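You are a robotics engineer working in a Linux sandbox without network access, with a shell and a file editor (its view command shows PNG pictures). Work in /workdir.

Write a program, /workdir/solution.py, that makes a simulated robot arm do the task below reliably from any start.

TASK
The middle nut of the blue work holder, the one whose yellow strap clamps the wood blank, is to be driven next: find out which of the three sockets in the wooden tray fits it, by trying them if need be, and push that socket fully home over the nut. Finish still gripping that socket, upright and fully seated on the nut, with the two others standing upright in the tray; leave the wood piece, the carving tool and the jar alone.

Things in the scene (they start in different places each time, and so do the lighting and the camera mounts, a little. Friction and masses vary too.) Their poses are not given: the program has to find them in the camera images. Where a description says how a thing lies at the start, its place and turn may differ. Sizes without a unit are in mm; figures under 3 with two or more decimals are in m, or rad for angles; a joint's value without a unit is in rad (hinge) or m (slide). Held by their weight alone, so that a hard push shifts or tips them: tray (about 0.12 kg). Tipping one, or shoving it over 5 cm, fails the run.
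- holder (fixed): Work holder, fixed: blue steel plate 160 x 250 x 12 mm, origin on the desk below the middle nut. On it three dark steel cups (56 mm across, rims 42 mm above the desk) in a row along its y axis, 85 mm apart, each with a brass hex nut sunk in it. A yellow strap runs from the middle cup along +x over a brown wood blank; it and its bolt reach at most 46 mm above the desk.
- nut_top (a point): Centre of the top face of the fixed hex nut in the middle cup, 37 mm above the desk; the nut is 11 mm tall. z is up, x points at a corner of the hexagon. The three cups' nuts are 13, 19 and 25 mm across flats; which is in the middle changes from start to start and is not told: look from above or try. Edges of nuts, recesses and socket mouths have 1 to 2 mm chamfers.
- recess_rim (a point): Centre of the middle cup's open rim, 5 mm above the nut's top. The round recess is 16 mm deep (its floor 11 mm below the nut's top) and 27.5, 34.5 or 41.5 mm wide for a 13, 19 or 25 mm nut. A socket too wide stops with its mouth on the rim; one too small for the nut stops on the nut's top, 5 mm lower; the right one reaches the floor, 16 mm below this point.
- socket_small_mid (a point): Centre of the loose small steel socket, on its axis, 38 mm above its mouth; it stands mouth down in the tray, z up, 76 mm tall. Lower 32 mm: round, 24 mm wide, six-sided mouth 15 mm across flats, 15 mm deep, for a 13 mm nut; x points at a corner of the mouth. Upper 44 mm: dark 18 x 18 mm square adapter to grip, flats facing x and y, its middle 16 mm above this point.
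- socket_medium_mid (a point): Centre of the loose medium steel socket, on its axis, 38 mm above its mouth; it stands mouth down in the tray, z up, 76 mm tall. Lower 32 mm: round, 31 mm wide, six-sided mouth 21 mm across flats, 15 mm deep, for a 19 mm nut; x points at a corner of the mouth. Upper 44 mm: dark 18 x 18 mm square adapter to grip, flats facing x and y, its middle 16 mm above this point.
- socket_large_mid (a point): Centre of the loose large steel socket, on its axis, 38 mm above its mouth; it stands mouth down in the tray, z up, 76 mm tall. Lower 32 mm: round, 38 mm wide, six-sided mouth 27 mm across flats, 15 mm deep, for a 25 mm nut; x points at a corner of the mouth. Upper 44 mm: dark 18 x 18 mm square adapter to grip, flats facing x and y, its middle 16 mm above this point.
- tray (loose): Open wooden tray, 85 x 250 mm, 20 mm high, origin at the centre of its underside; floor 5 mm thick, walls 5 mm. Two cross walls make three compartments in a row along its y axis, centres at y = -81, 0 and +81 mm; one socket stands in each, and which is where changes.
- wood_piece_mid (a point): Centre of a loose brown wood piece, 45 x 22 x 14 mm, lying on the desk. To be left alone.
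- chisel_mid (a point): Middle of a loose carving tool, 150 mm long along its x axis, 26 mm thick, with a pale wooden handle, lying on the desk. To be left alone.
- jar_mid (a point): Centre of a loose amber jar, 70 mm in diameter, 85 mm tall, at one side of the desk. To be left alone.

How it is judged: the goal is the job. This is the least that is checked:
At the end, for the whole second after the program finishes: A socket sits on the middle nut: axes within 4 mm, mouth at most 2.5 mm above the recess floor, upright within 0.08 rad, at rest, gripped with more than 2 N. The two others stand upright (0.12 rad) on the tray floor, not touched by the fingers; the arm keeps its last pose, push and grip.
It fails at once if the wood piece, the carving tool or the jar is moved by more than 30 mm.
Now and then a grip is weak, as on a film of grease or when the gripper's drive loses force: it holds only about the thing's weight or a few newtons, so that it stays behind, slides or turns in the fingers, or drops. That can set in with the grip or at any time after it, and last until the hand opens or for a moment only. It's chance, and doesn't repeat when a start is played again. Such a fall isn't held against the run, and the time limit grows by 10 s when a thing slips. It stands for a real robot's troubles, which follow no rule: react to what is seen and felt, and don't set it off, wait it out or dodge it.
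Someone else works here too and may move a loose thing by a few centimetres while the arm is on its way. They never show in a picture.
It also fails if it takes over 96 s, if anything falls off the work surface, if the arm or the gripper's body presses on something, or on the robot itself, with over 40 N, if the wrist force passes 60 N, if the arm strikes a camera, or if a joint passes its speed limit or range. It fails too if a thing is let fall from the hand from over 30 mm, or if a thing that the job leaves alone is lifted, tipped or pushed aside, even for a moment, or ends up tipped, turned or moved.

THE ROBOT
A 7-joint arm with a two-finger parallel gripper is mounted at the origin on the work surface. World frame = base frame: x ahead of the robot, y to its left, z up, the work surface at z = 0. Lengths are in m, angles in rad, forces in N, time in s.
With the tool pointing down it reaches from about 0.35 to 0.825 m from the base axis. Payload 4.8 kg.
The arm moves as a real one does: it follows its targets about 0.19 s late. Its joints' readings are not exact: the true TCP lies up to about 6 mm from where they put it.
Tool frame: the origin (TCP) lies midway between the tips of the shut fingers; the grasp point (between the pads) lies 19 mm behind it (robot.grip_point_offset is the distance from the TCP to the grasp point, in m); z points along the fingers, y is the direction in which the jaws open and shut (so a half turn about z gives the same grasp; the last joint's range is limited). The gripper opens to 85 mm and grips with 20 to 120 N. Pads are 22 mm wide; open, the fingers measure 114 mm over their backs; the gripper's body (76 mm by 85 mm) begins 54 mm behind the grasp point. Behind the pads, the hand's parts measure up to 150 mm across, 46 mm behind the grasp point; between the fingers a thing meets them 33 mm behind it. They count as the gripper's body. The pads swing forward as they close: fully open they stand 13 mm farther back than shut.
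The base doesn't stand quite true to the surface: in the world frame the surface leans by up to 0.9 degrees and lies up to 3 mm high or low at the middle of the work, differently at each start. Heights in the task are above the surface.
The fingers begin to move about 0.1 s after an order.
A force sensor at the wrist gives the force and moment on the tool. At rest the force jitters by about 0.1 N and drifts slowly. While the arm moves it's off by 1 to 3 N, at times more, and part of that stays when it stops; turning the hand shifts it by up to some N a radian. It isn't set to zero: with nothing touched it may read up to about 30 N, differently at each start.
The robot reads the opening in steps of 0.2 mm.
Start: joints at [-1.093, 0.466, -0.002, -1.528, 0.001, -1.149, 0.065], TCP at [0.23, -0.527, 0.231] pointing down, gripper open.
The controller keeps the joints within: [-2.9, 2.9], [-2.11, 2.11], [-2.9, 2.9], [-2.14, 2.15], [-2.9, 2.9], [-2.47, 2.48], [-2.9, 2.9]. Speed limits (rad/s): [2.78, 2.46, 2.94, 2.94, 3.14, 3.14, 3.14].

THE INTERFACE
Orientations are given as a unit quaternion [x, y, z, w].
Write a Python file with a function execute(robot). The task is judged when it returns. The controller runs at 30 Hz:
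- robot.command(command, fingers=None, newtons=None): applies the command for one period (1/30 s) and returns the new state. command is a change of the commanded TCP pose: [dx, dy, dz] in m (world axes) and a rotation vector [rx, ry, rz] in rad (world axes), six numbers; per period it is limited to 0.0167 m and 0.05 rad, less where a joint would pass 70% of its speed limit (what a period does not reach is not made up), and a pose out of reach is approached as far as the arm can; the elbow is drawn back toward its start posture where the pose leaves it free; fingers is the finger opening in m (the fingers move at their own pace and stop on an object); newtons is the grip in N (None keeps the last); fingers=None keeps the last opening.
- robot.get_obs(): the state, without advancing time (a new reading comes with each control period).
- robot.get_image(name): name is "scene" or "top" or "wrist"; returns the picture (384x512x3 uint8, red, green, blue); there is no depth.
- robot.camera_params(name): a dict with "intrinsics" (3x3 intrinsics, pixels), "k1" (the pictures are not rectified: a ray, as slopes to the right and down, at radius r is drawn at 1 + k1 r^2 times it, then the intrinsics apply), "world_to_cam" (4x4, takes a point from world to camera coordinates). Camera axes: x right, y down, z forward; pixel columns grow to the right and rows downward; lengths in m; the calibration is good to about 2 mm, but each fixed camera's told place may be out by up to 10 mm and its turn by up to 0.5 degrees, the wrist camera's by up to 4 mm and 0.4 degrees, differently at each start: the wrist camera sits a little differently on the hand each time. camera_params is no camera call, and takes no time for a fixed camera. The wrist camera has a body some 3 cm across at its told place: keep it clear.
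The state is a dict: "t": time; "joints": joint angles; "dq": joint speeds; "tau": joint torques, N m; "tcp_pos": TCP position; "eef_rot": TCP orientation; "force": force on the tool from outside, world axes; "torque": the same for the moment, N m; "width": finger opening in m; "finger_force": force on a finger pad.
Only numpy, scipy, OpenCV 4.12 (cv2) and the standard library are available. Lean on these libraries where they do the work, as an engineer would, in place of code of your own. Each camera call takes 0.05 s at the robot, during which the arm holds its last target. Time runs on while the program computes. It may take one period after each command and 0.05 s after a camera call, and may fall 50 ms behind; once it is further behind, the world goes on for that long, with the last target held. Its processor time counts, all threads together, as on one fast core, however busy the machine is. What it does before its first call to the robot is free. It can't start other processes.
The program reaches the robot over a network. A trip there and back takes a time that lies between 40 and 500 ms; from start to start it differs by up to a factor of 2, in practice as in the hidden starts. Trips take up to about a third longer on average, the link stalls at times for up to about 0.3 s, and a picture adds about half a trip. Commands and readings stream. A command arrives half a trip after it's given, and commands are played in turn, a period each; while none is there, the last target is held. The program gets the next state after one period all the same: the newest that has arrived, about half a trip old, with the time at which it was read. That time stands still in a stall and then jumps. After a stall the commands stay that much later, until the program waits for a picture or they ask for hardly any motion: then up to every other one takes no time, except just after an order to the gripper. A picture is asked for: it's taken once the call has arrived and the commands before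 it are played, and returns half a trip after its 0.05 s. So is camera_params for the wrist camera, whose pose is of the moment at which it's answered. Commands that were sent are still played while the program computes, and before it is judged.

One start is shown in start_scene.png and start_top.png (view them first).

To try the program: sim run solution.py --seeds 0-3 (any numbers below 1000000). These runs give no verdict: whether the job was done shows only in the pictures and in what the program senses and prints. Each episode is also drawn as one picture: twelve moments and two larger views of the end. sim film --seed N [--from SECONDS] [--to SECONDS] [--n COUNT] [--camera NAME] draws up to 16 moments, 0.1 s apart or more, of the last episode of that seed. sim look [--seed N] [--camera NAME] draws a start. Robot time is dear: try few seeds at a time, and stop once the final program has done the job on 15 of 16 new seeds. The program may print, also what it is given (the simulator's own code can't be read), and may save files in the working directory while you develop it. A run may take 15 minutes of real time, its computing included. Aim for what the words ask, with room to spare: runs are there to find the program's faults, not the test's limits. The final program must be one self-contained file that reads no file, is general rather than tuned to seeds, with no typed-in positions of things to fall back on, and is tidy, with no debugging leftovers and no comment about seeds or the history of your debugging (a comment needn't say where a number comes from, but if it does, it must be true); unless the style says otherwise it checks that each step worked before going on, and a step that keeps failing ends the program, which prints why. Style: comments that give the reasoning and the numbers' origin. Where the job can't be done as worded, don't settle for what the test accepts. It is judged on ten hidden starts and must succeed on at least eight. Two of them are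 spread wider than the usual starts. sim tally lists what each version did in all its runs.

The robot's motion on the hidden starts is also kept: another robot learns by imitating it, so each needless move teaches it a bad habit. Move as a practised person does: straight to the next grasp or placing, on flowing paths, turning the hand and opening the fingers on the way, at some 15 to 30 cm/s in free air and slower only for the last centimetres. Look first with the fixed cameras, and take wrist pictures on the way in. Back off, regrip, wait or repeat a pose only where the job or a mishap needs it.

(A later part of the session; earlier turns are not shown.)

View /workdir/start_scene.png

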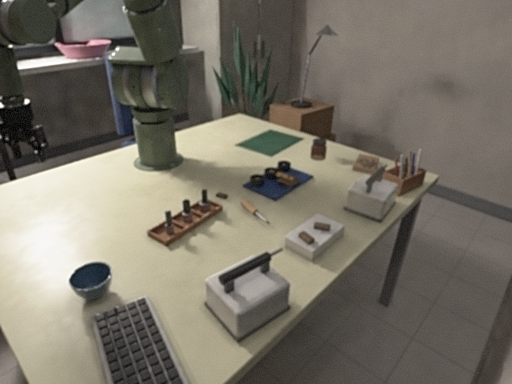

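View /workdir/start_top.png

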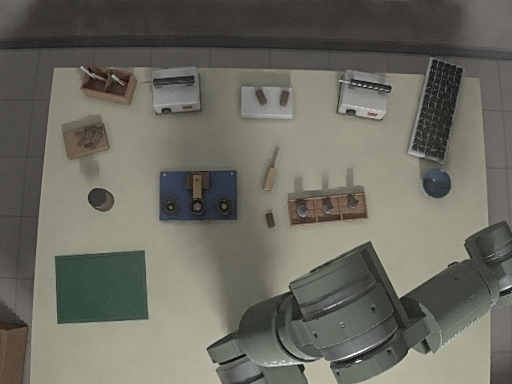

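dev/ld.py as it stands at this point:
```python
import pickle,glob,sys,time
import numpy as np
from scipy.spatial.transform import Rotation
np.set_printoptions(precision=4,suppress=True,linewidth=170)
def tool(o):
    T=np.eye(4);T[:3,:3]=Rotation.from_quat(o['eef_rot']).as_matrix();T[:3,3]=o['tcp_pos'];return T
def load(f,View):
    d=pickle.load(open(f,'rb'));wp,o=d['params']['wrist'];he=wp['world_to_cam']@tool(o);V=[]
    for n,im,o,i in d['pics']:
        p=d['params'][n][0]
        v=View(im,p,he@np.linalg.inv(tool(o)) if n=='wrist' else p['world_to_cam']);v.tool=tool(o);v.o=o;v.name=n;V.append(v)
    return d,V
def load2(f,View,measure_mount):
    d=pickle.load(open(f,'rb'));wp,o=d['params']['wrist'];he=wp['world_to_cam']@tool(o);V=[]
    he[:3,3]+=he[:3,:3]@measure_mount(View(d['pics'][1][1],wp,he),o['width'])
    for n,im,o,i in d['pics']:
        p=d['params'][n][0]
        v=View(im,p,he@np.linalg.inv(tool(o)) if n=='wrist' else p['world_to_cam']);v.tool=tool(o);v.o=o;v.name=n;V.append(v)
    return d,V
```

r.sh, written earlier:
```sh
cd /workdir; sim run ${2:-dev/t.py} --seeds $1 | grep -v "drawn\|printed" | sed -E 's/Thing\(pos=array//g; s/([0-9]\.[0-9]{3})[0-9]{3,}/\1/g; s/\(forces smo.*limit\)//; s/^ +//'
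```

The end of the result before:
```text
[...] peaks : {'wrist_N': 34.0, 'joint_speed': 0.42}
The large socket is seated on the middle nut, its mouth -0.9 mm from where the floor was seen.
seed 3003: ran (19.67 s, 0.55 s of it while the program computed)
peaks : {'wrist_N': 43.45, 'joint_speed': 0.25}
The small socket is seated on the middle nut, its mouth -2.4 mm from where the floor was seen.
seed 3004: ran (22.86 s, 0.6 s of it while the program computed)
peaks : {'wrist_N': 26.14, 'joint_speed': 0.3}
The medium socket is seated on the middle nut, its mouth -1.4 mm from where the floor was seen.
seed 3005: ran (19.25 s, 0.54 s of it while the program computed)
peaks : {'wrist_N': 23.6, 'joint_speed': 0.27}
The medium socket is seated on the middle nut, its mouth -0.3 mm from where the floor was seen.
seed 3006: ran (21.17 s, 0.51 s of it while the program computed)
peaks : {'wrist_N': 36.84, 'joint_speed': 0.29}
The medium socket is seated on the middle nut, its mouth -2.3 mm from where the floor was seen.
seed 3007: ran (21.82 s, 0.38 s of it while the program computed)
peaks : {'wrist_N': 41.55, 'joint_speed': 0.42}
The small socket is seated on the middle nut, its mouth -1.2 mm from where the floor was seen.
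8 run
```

```bash
cd /workdir && sh dev/r.sh 3008-3015 solution.py; ls pics | grep 30[01]; python3 -c "
import cv2,glob;print(cv2.imread(glob.glob('pics/film_*_3000.png')[0]).shape)"
```

```text
seed 3008: ran (36.14 s, 0.68 s of it while the program computed)
peaks : {'wrist_N': 35.28, 'joint_speed': 0.25}
The socket has slid -6 mm in the fingers.
The grip gave way; gripping afresh.
The socket has slid 3 mm in the fingers.
The socket has slid -6 mm in the fingers.
The grip gave way; gripping afresh.
The socket has slid 5 mm in the fingers.
The large socket is seated on the middle nut, its mouth -4.8 mm from where the floor was seen.
seed 3009: ran (19.9 s, 0.61 s of it while the program computed)
peaks : {'wrist_N': 42.65, 'joint_speed': 0.22}
The large socket is seated on the middle nut, its mouth -2.5 mm from where the floor was seen.
seed 3010: ran (20.9 s, 0.46 s of it while the program computed)
peaks : {'wrist_N': 44.78, 'joint_speed': 0.28}
The small socket is seated on the middle nut, its mouth -1.9 mm from where the floor was seen.
seed 3011: ran (20.52 s, 0.72 s of it while the program computed)
peaks : {'wrist_N': 29.82, 'joint_speed': 0.29}
The small socket is seated on the middle nut, its mouth -1.9 mm from where the floor was seen.
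seed 3012: ran (24.17 s, 0.78 s of it while the program computed)
peaks : {'wrist_N': 25.78, 'joint_speed': 0.44}
The large socket is seated on the middle nut, its mouth -4.7 mm from where the floor was seen.
seed 3013: ran (22.7 s, 0.54 s of it while the program computed)
peaks : {'wrist_N': 31.18, 'joint_speed': 0.28}
The large socket is seated on the middle nut, its mouth -1.5 mm from where the floor was seen.
seed 3014: ran (30.14 s, 0.62 s of it while the program computed)
peaks : {'wrist_N': 28.94, 'joint_speed': 0.36}
The socket has slid -5 mm in the fingers.
The grip gave way; gripping afresh.
The socket has slid 2 mm in the fingers.
The large socket is seated on the middle nut, its mouth -2.2 mm from where the floor was seen.
seed 3015: ran (26.54 s, 0.6 s of it while the program computed)
peaks : {'wrist_N': 33.11, 'joint_speed': 0.6}
The socket has slid -5 mm in the fingers.
The grip gave way; gripping afresh.
The socket has slid 3 mm in the fingers.
The medium socket is seated on the middle nut, its mouth -2.7 mm from where the floor was seen.
8 run
film_75_3000.png
film_75_3001.png
film_75_3002.png
film_75_3003.png
film_75_3004.png
film_75_3005.png
film_75_3006.png
film_75_3007.png
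film_83_3008.png
film_83_3009.png
film_83_3010.png
film_83_3011.png
film_83_3012.png
film_83_3013.png
film_83_3014.png
film_83_3015.png
(1125, 1200, 3)
```

```bash
cd /workdir && python3 - <<'EOF'
import cv2,glob,numpy as np
ims=[]
for s in range(3000,3016):
    im=cv2.imread(glob.glob(f'pics/film_*_{s}.png')[0]); b=cv2.resize(im[675:],(800,300),interpolation=cv2.INTER_AREA)
    cv2.putText(b,str(s),(5,290),0,.8,(0,0,255),2); ims.append(b)
for k in (0,1):
    cv2.imwrite(f'dev/end{k}.png',np.vstack([np.hstack(ims[8*k+2*i:8*k+2*i+2]) for i in range(4)]))
EOF
mv dev/runs/* dev/old/; for s in 3008 3012 3014 3015; do sh dev/r.sh $s; done; ls -t dev/runs
```

View /workdir/dev/end0.png

View /workdir/dev/end1.png

```text
seed 3008: ran (19.44 s, 0.75 s of it while the program computed)
peaks : {'wrist_N': 29.36, 'joint_speed': 0.25}
[3.6] measure_tray ([ 0.4091, -0.3013,  0.0006]), yaw=-0.070, sizes=(), quality=0.90625)
[3.6] refine_socket ([ 0.4079, -0.2238,  0.0055]), yaw=0.532, sizes=(2,), quality=1.601)
[3.6] grain 2.555
[6.6] pick [0.0015 0.     0.039  0.    ] rel yaw 0.60
[9.4] fit_holder ([ 0.5923,  0.1532, -0.0023]), yaw=0.161, sizes=(1, 2, 0), quality=0.833)
[9.4] measure_held [ 0.0014  0.0005  0.0392 -0.0065]
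[9.4] grain 4.85002
[11.6] fit_holder ([ 0.5926,  0.1526, -0.0017]), yaw=0.156, sizes=(1, 2, 0), quality=0.848)
[11.6] measure_slide 0.003
The socket has slid 3 mm in the fingers.
[17.7] press gap -1.3 [-3.7  0.  25.2] True
[17.8] measure_slide 3.469e-18
The large socket is seated on the middle nut, its mouth -1.4 mm from where the floor was seen.
/workdir/dev/runs/95180.pkl
1 run
seed 3012: ran (21.92 s, 0.38 s of it while the program computed)
peaks : {'wrist_N': 26.16, 'joint_speed': 0.44}
[5.3] measure_tray ([ 0.4358,  0.2477, -0.0032]), yaw=-0.097, sizes=(), quality=0.979)
[5.3] refine_socket ([0.4389, 0.24  , 0.0018]), yaw=-0.544, sizes=(2,), quality=1.891)
[5.3] grain -5.005
[8.1] pick [-0.0005  0.      0.04    0.    ] rel yaw -0.45
[11.3] fit_holder ([ 0.5412, -0.2054,  0.0009]), yaw=-0.064, sizes=(0, 2, 1), quality=0.902)
[11.3] measure_held [-0.0007  0.0003  0.0394 -0.0098]
[11.3] grain -5.711
[13.6] fit_holder ([ 0.5409, -0.2041,  0.0004]), yaw=-0.059, sizes=(0, 2, 1), quality=0.849)
[13.6] measure_slide -0.000
[20.0] press gap -0.9 [-1.8  2.2 20.5] True
[20.1] measure_slide 8.578e-05
The large socket is seated on the middle nut, its mouth -0.9 mm from where the floor was seen.
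/workdir/dev/runs/56945.pkl
1 run
seed 3014: ran (21.48 s, 0.78 s of it while the program computed)
peaks : {'wrist_N': 32.07, 'joint_speed': 0.36}
[5.2] measure_tray ([ 0.4728,  0.1615, -0.0061]), yaw=0.186, sizes=(), quality=0.854)
[5.2] refine_socket ([ 0.4545,  0.2479, -0.0011]), yaw=0.358, sizes=(2,), quality=1.830)
[5.2] grain 1.310
[7.9] pick [0.0021 0.     0.0393 0.    ] rel yaw 0.17
[11.1] fit_holder ([ 0.6024, -0.1959, -0.0034]), yaw=0.306, sizes=(0, 2, 1), quality=0.865)
[11.1] measure_held [ 0.0005  0.0001  0.039  -0.0149]
[11.1] grain 4.682
[13.1] fit_holder ([ 0.6027, -0.1957, -0.0031]), yaw=0.307, sizes=(0, 2, 1), quality=0.897)
[13.1] measure_slide 1.723e-05
[19.7] press gap -2.1 [-6.3  2.7 22.6] True
[19.8] measure_slide 1.723e-05
The large socket is seated on the middle nut, its mouth -2.2 mm from where the floor was seen.
/workdir/dev/runs/76001.pkl
1 run
seed 3015: ran (21.24 s, 0.47 s of it while the program computed)
peaks : {'wrist_N': 26.62, 'joint_speed': 0.6}
[4.9] measure_tray ([ 0.3879,  0.2454, -0.003 ]), yaw=0.063, sizes=(), quality=0.927)
[4.9] refine_socket ([0.3925, 0.2407, 0.002 ]), yaw=0.440, sizes=(1,), quality=1.871)
[4.9] grain 2.596
[7.5] pick [-0.0009  0.      0.0401  0.    ] rel yaw 0.38
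[11.1] fit_holder ([ 0.4851, -0.3192, -0.0062]), yaw=-0.092, sizes=(0, 1, 2), quality=0.847)
[11.1] measure_held [-0.0007  0.0001  0.0399 -0.0083]
[11.1] grain 6.889
[13.4] fit_holder ([ 0.485 , -0.3184, -0.0048]), yaw=-0.086, sizes=(0, 1, 2), quality=0.803)
[13.4] measure_slide 8.511e-05
[19.5] press gap -1.7 [-3.2  3.4 17. ] True
[19.6] measure_slide 8.511e-05
The medium socket is seated on the middle nut, its mouth -1.8 mm from where the floor was seen.
/workdir/dev/runs/86738.pkl
1 run
86738.pkl
76001.pkl
56945.pkl
95180.pkl
```

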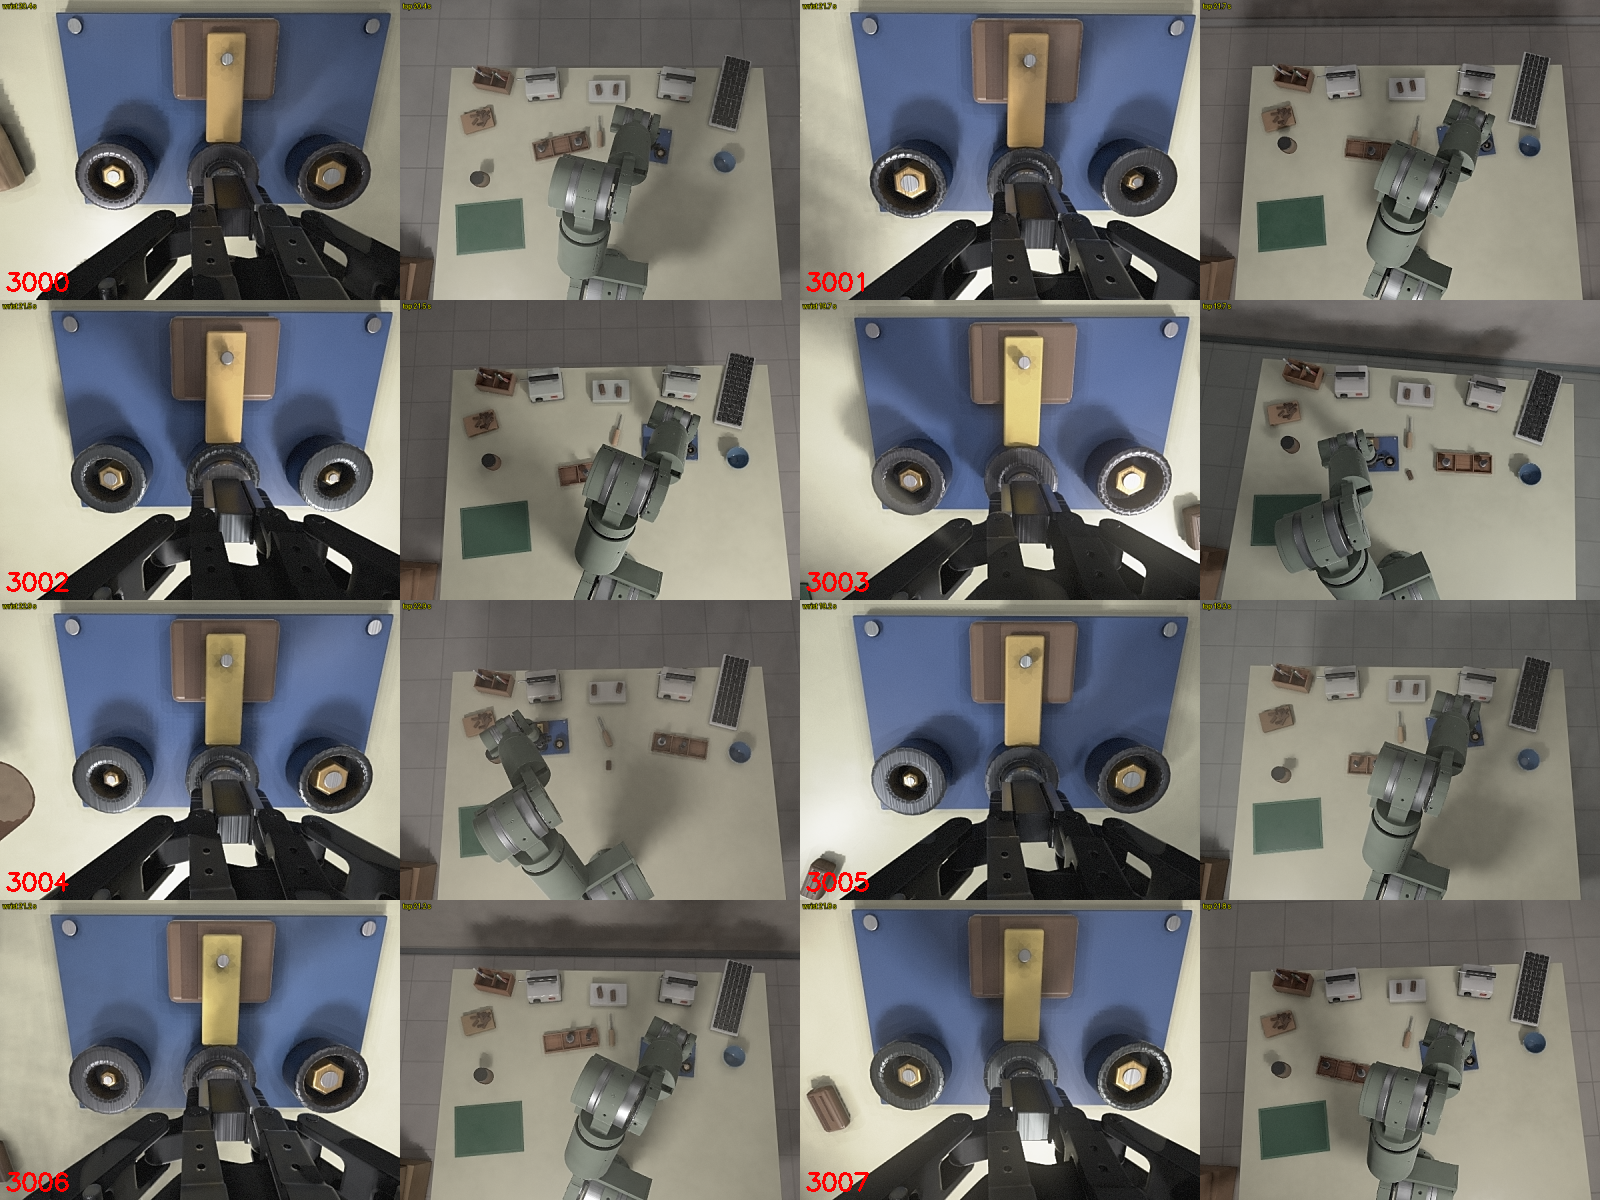

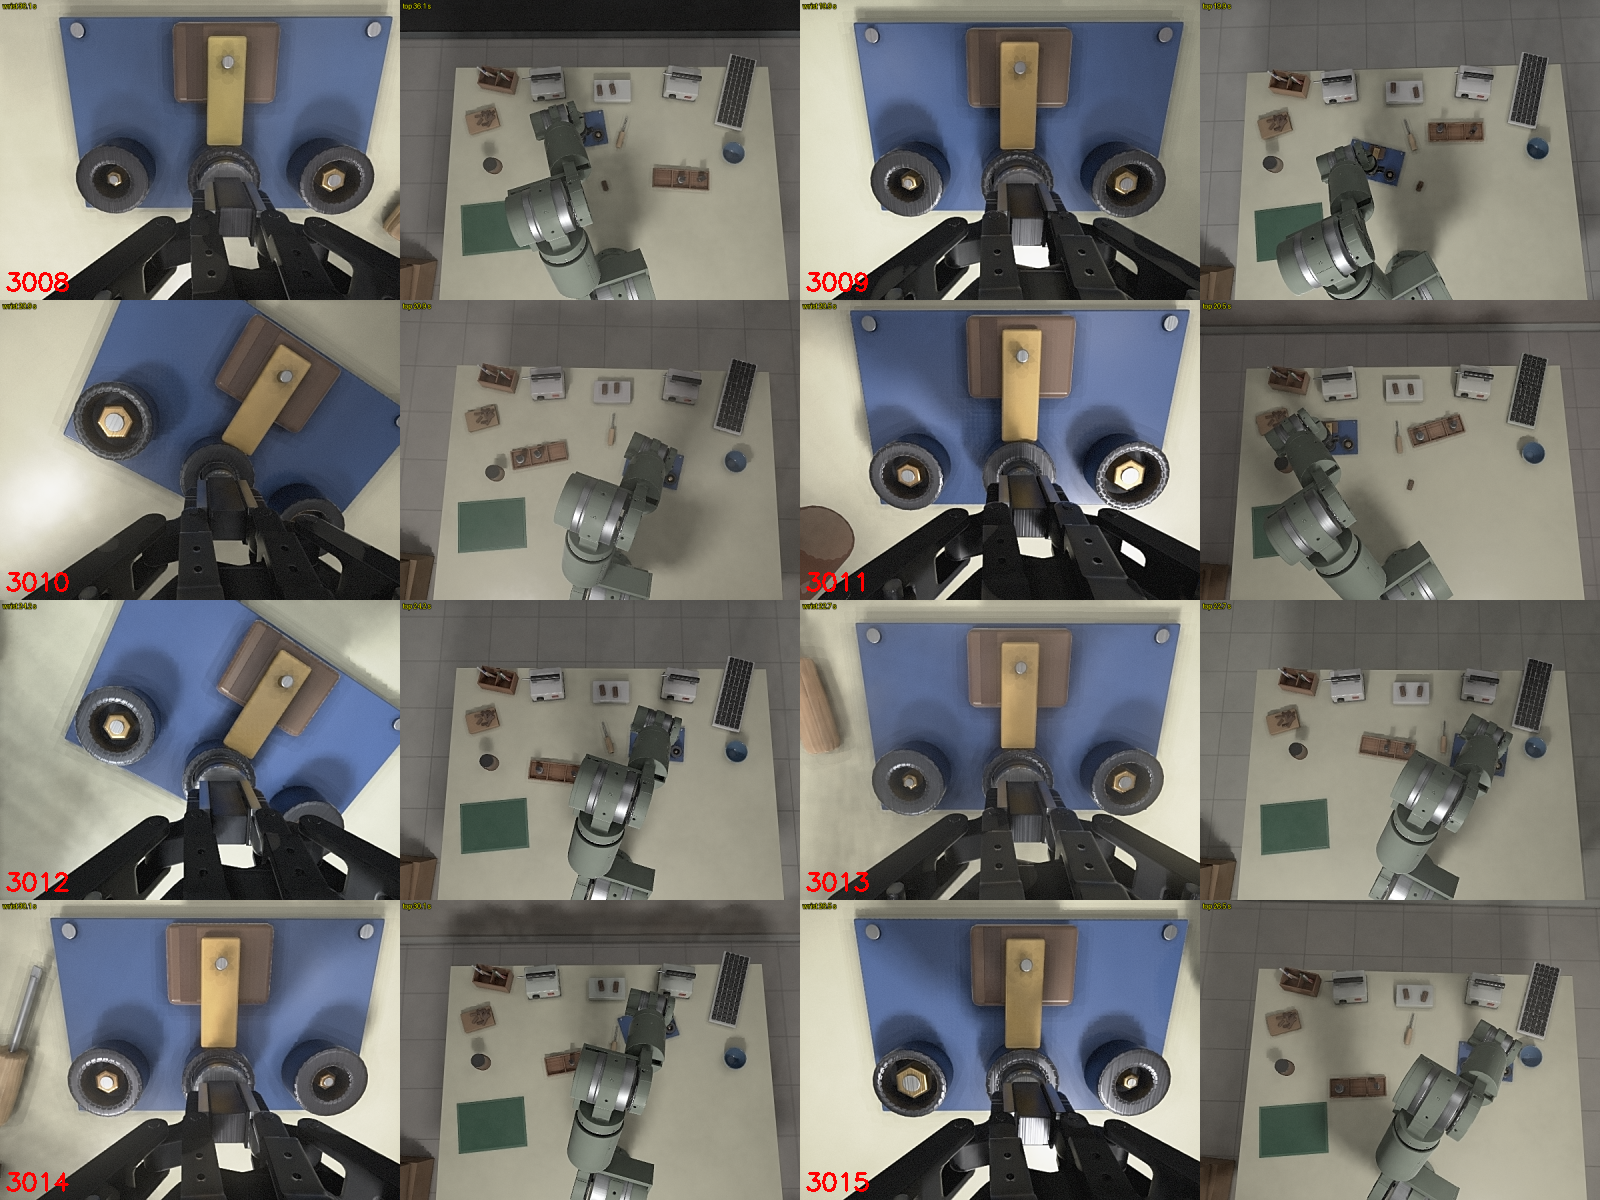

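```bash
cd /workdir && ls -tr pics | grep -E "3008|3012"; python3 - <<'EOF'
import cv2,glob,os,numpy as np
rows=[]
for s in (3008,3012):
    fs=sorted(glob.glob(f'pics/film_*_{s}.png'),key=os.path.getmtime)
    rows.append(np.hstack([cv2.resize(np.clip((cv2.imread(f)[675+170:675+450,170:470]/255.)**.6*255,0,255).astype('u1'),None,fx=2.5,fy=2.5,interpolation=cv2.INTER_CUBIC) for f in fs]))
cv2.imwrite('dev/m.png',np.vstack(rows))
EOF
sim tally | tail -12
```

View /workdir/dev/m.png

```text
film_83_3008.png
film_83_3012.png
film_84_3008.png
film_85_3012.png
version 11, dev/t_drop.py: 1 runs, on seeds 15; peak wrist force 9 N, highest fall 57 mm, largest shift of a thing to be left alone 30 mm
version 12, dev/t_hex.py: 2 runs, on seeds 11,14; peak wrist force 32 N, highest fall 0 mm, largest shift of a thing to be left alone 0 mm
version 13, dev/t_drop.py: 2 runs, on seeds 10,16; peak wrist force 24 N, highest fall 50 mm, largest shift of a thing to be left alone 0 mm
version 14, dev/t_slide.py: 2 runs, on seeds 13,15; peak wrist force 25 N, highest fall 1 mm, largest shift of a thing to be left alone 0 mm
version 15, dev/t.py: 3 runs, on seeds 3,5,101; peak wrist force 36 N, highest fall 0 mm, largest shift of a thing to be left alone 0 mm
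version 16, dev/t_hex.py: 2 runs, on seeds 12,14; peak wrist force 27 N, highest fall 0 mm, largest shift of a thing to be left alone 0 mm
version 17, dev/p3.py: 1 runs, on seeds 8; peak wrist force 1 N, highest fall 0 mm, largest shift of a thing to be left alone 0 mm
version 18, dev/p3.py: 1 runs, on seeds 8; peak wrist force 1 N, highest fall 0 mm, largest shift of a thing to be left alone 0 mm
version 19, solution.py: 16 runs, on seeds 2000-2015; peak wrist force 46 N, highest fall 0 mm, largest shift of a thing to be left alone 0 mm
version 20, dev/t.py: 3 runs, on seeds 2001,2005,2015; peak wrist force 47 N, highest fall 0 mm, largest shift of a thing to be left alone 0 mm
version 21, solution.py as it stands: 16 runs, on seeds 3000-3015; peak wrist force 45 N, highest fall 0 mm, largest shift of a thing to be left alone 0 mm
version 22, dev/t.py: 4 runs, on seeds 3008,3012,3014-3015; peak wrist force 32 N, highest fall 0 mm, largest shift of a thing to be left alone 0 mm
```

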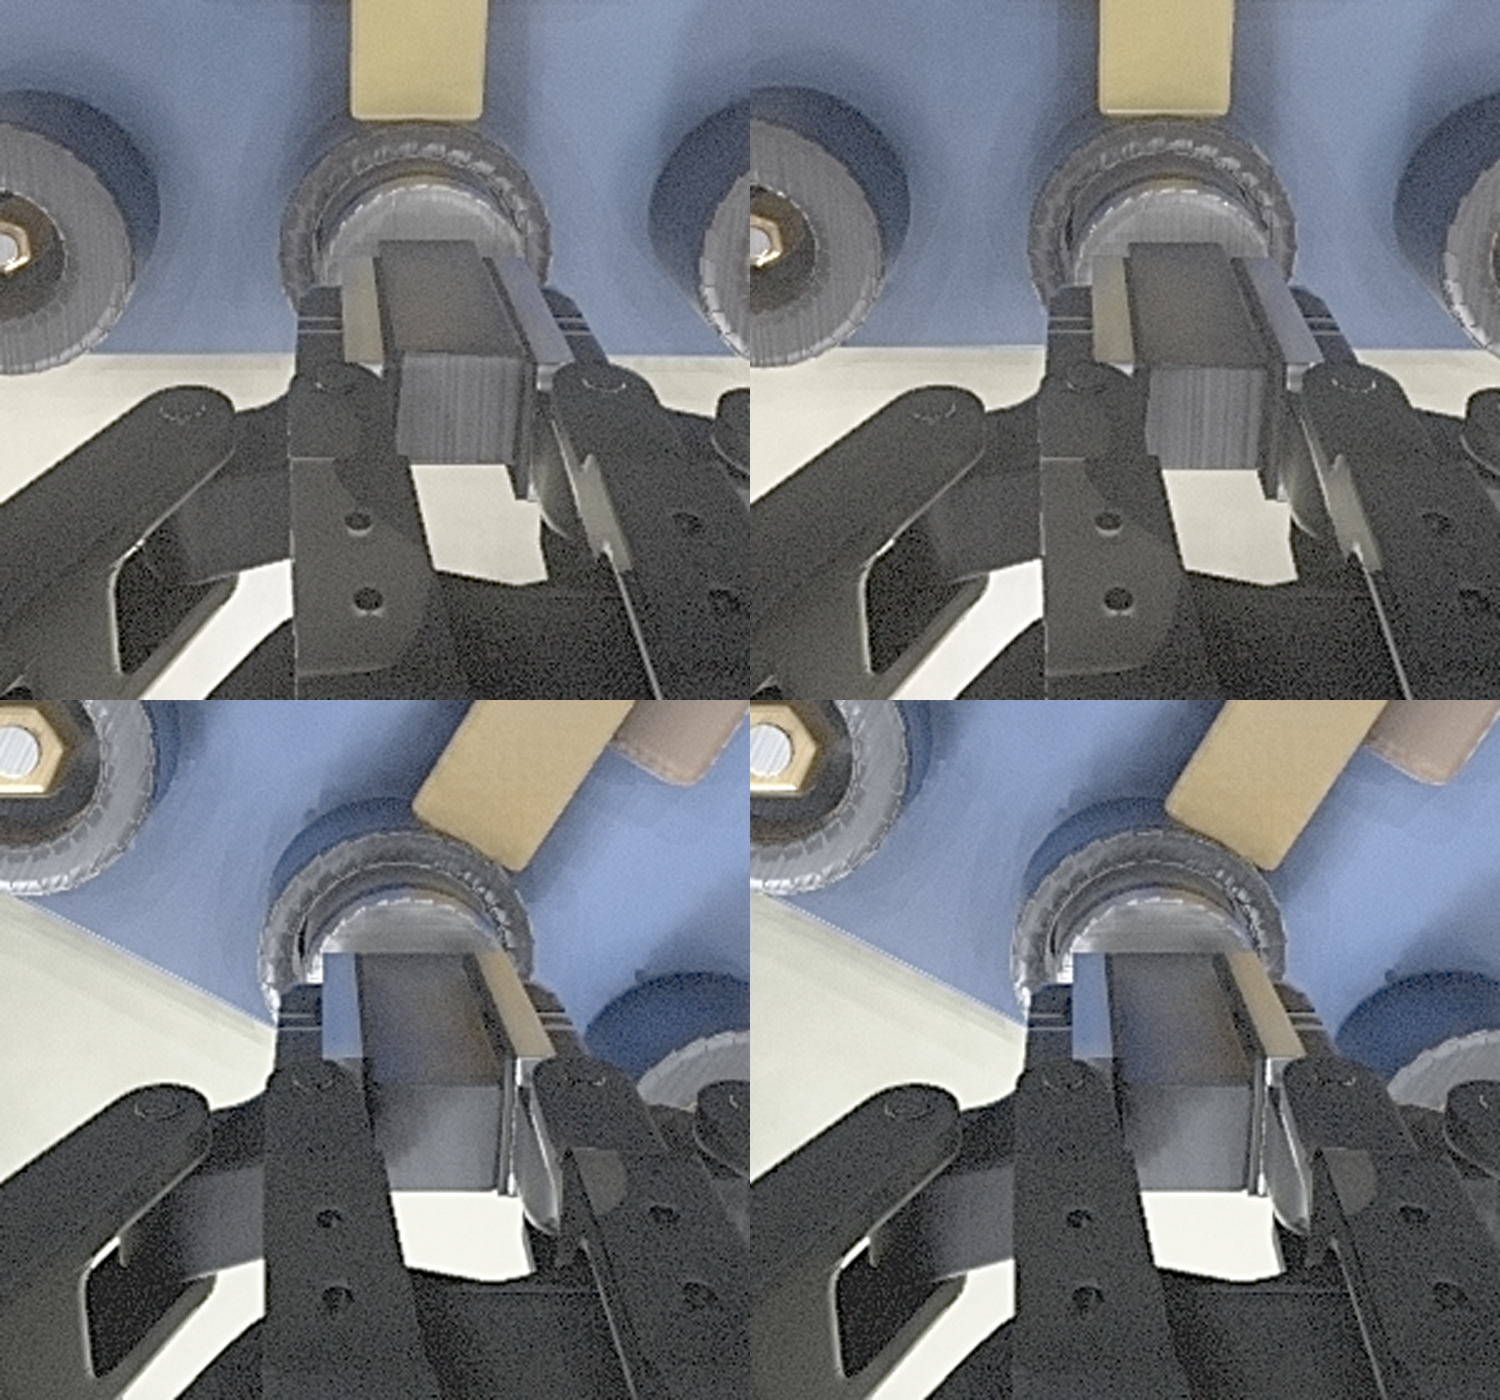

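```bash
cd /workdir && cat > dev/c4.py <<'EOF'
from ld import *
exec(open('solution.py').read())
d,V=load2('dev/runs/56945.pkl',View,measure_mount);h,t=survey(V[0]);rng=np.random.default_rng(0)
base=[v.image.copy() for v in V]
for i in range(14):
    for v,b in zip(V,base): v.image=(b+rng.normal(0,2,b.shape).astype('f4')).clip(0)
    T=measure_tray(V[2],t);H=measure_holder(V[3],h);e=np.array([-.0005,0,.04,0])
    r=search_held(V[3],V[3].tool,2,e);m=measure_held(V[3],V[3].tool,2,e);C=fit_holder(V[4],H,H.yaw+np.pi/6)
    print('%.1f %.1f %.1f'%(T.pos[2]*1e3,H.pos[2]*1e3,C.pos[2]*1e3),r,m)
EOF
python3 dev/c4.py; grep -n -i "seed\|debug\|open(\|pickle" solution.py; python3 -m pyflakes solution.py 2>&1 | head; wc -l solution.py
```

```text
-3.2 0.8 0.3 [-0.0025  0.      0.0439  0.    ] [-0.0016  0.0006  0.0426 -0.015 ]
-3.1 0.9 0.8 [-0.0025  0.      0.0439  0.    ] [-0.0016  0.0006  0.0425 -0.015 ]
-3.1 1.0 0.5 [-0.0025  0.      0.0439  0.    ] [-0.0016  0.0006  0.0426 -0.0147]
-3.1 0.9 0.4 [-0.0025  0.      0.0439  0.    ] [-0.0016  0.0006  0.0426 -0.0145]
-3.2 0.9 0.7 [-0.0025  0.      0.0439  0.    ] [-0.0017  0.0006  0.0426 -0.0152]
-3.1 1.0 0.5 [-0.0025  0.      0.0439  0.    ] [-0.0016  0.0006  0.0426 -0.0147]
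-3.1 0.9 0.6 [-0.0025  0.      0.0439  0.    ] [-0.0017  0.0007  0.0427 -0.0147]
-3.2 0.9 0.6 [-0.0025  0.      0.0439  0.    ] [-0.0017  0.0007  0.0426 -0.0151]
-3.1 0.9 0.6 [-0.0025  0.      0.0439  0.    ] [-0.0016  0.0006  0.0426 -0.0148]
-3.1 0.8 0.6 [-0.0025  0.      0.0439  0.    ] [-0.0016  0.0006  0.0425 -0.0153]
-3.1 1.0 0.7 [-0.0025  0.      0.0439  0.    ] [-0.0016  0.0006  0.0425 -0.0153]
-3.1 1.1 0.7 [-0.0025  0.      0.0439  0.    ] [-0.0016  0.0006  0.0426 -0.0152]
-3.2 0.9 0.5 [-0.0025  0.      0.0439  0.    ] [-0.0017  0.0006  0.0426 -0.0154]
-3.2 0.9 0.3 [-0.0025  0.      0.0439  0.    ] [-0.0016  0.0006  0.0425 -0.0153]
937 solution.py
```

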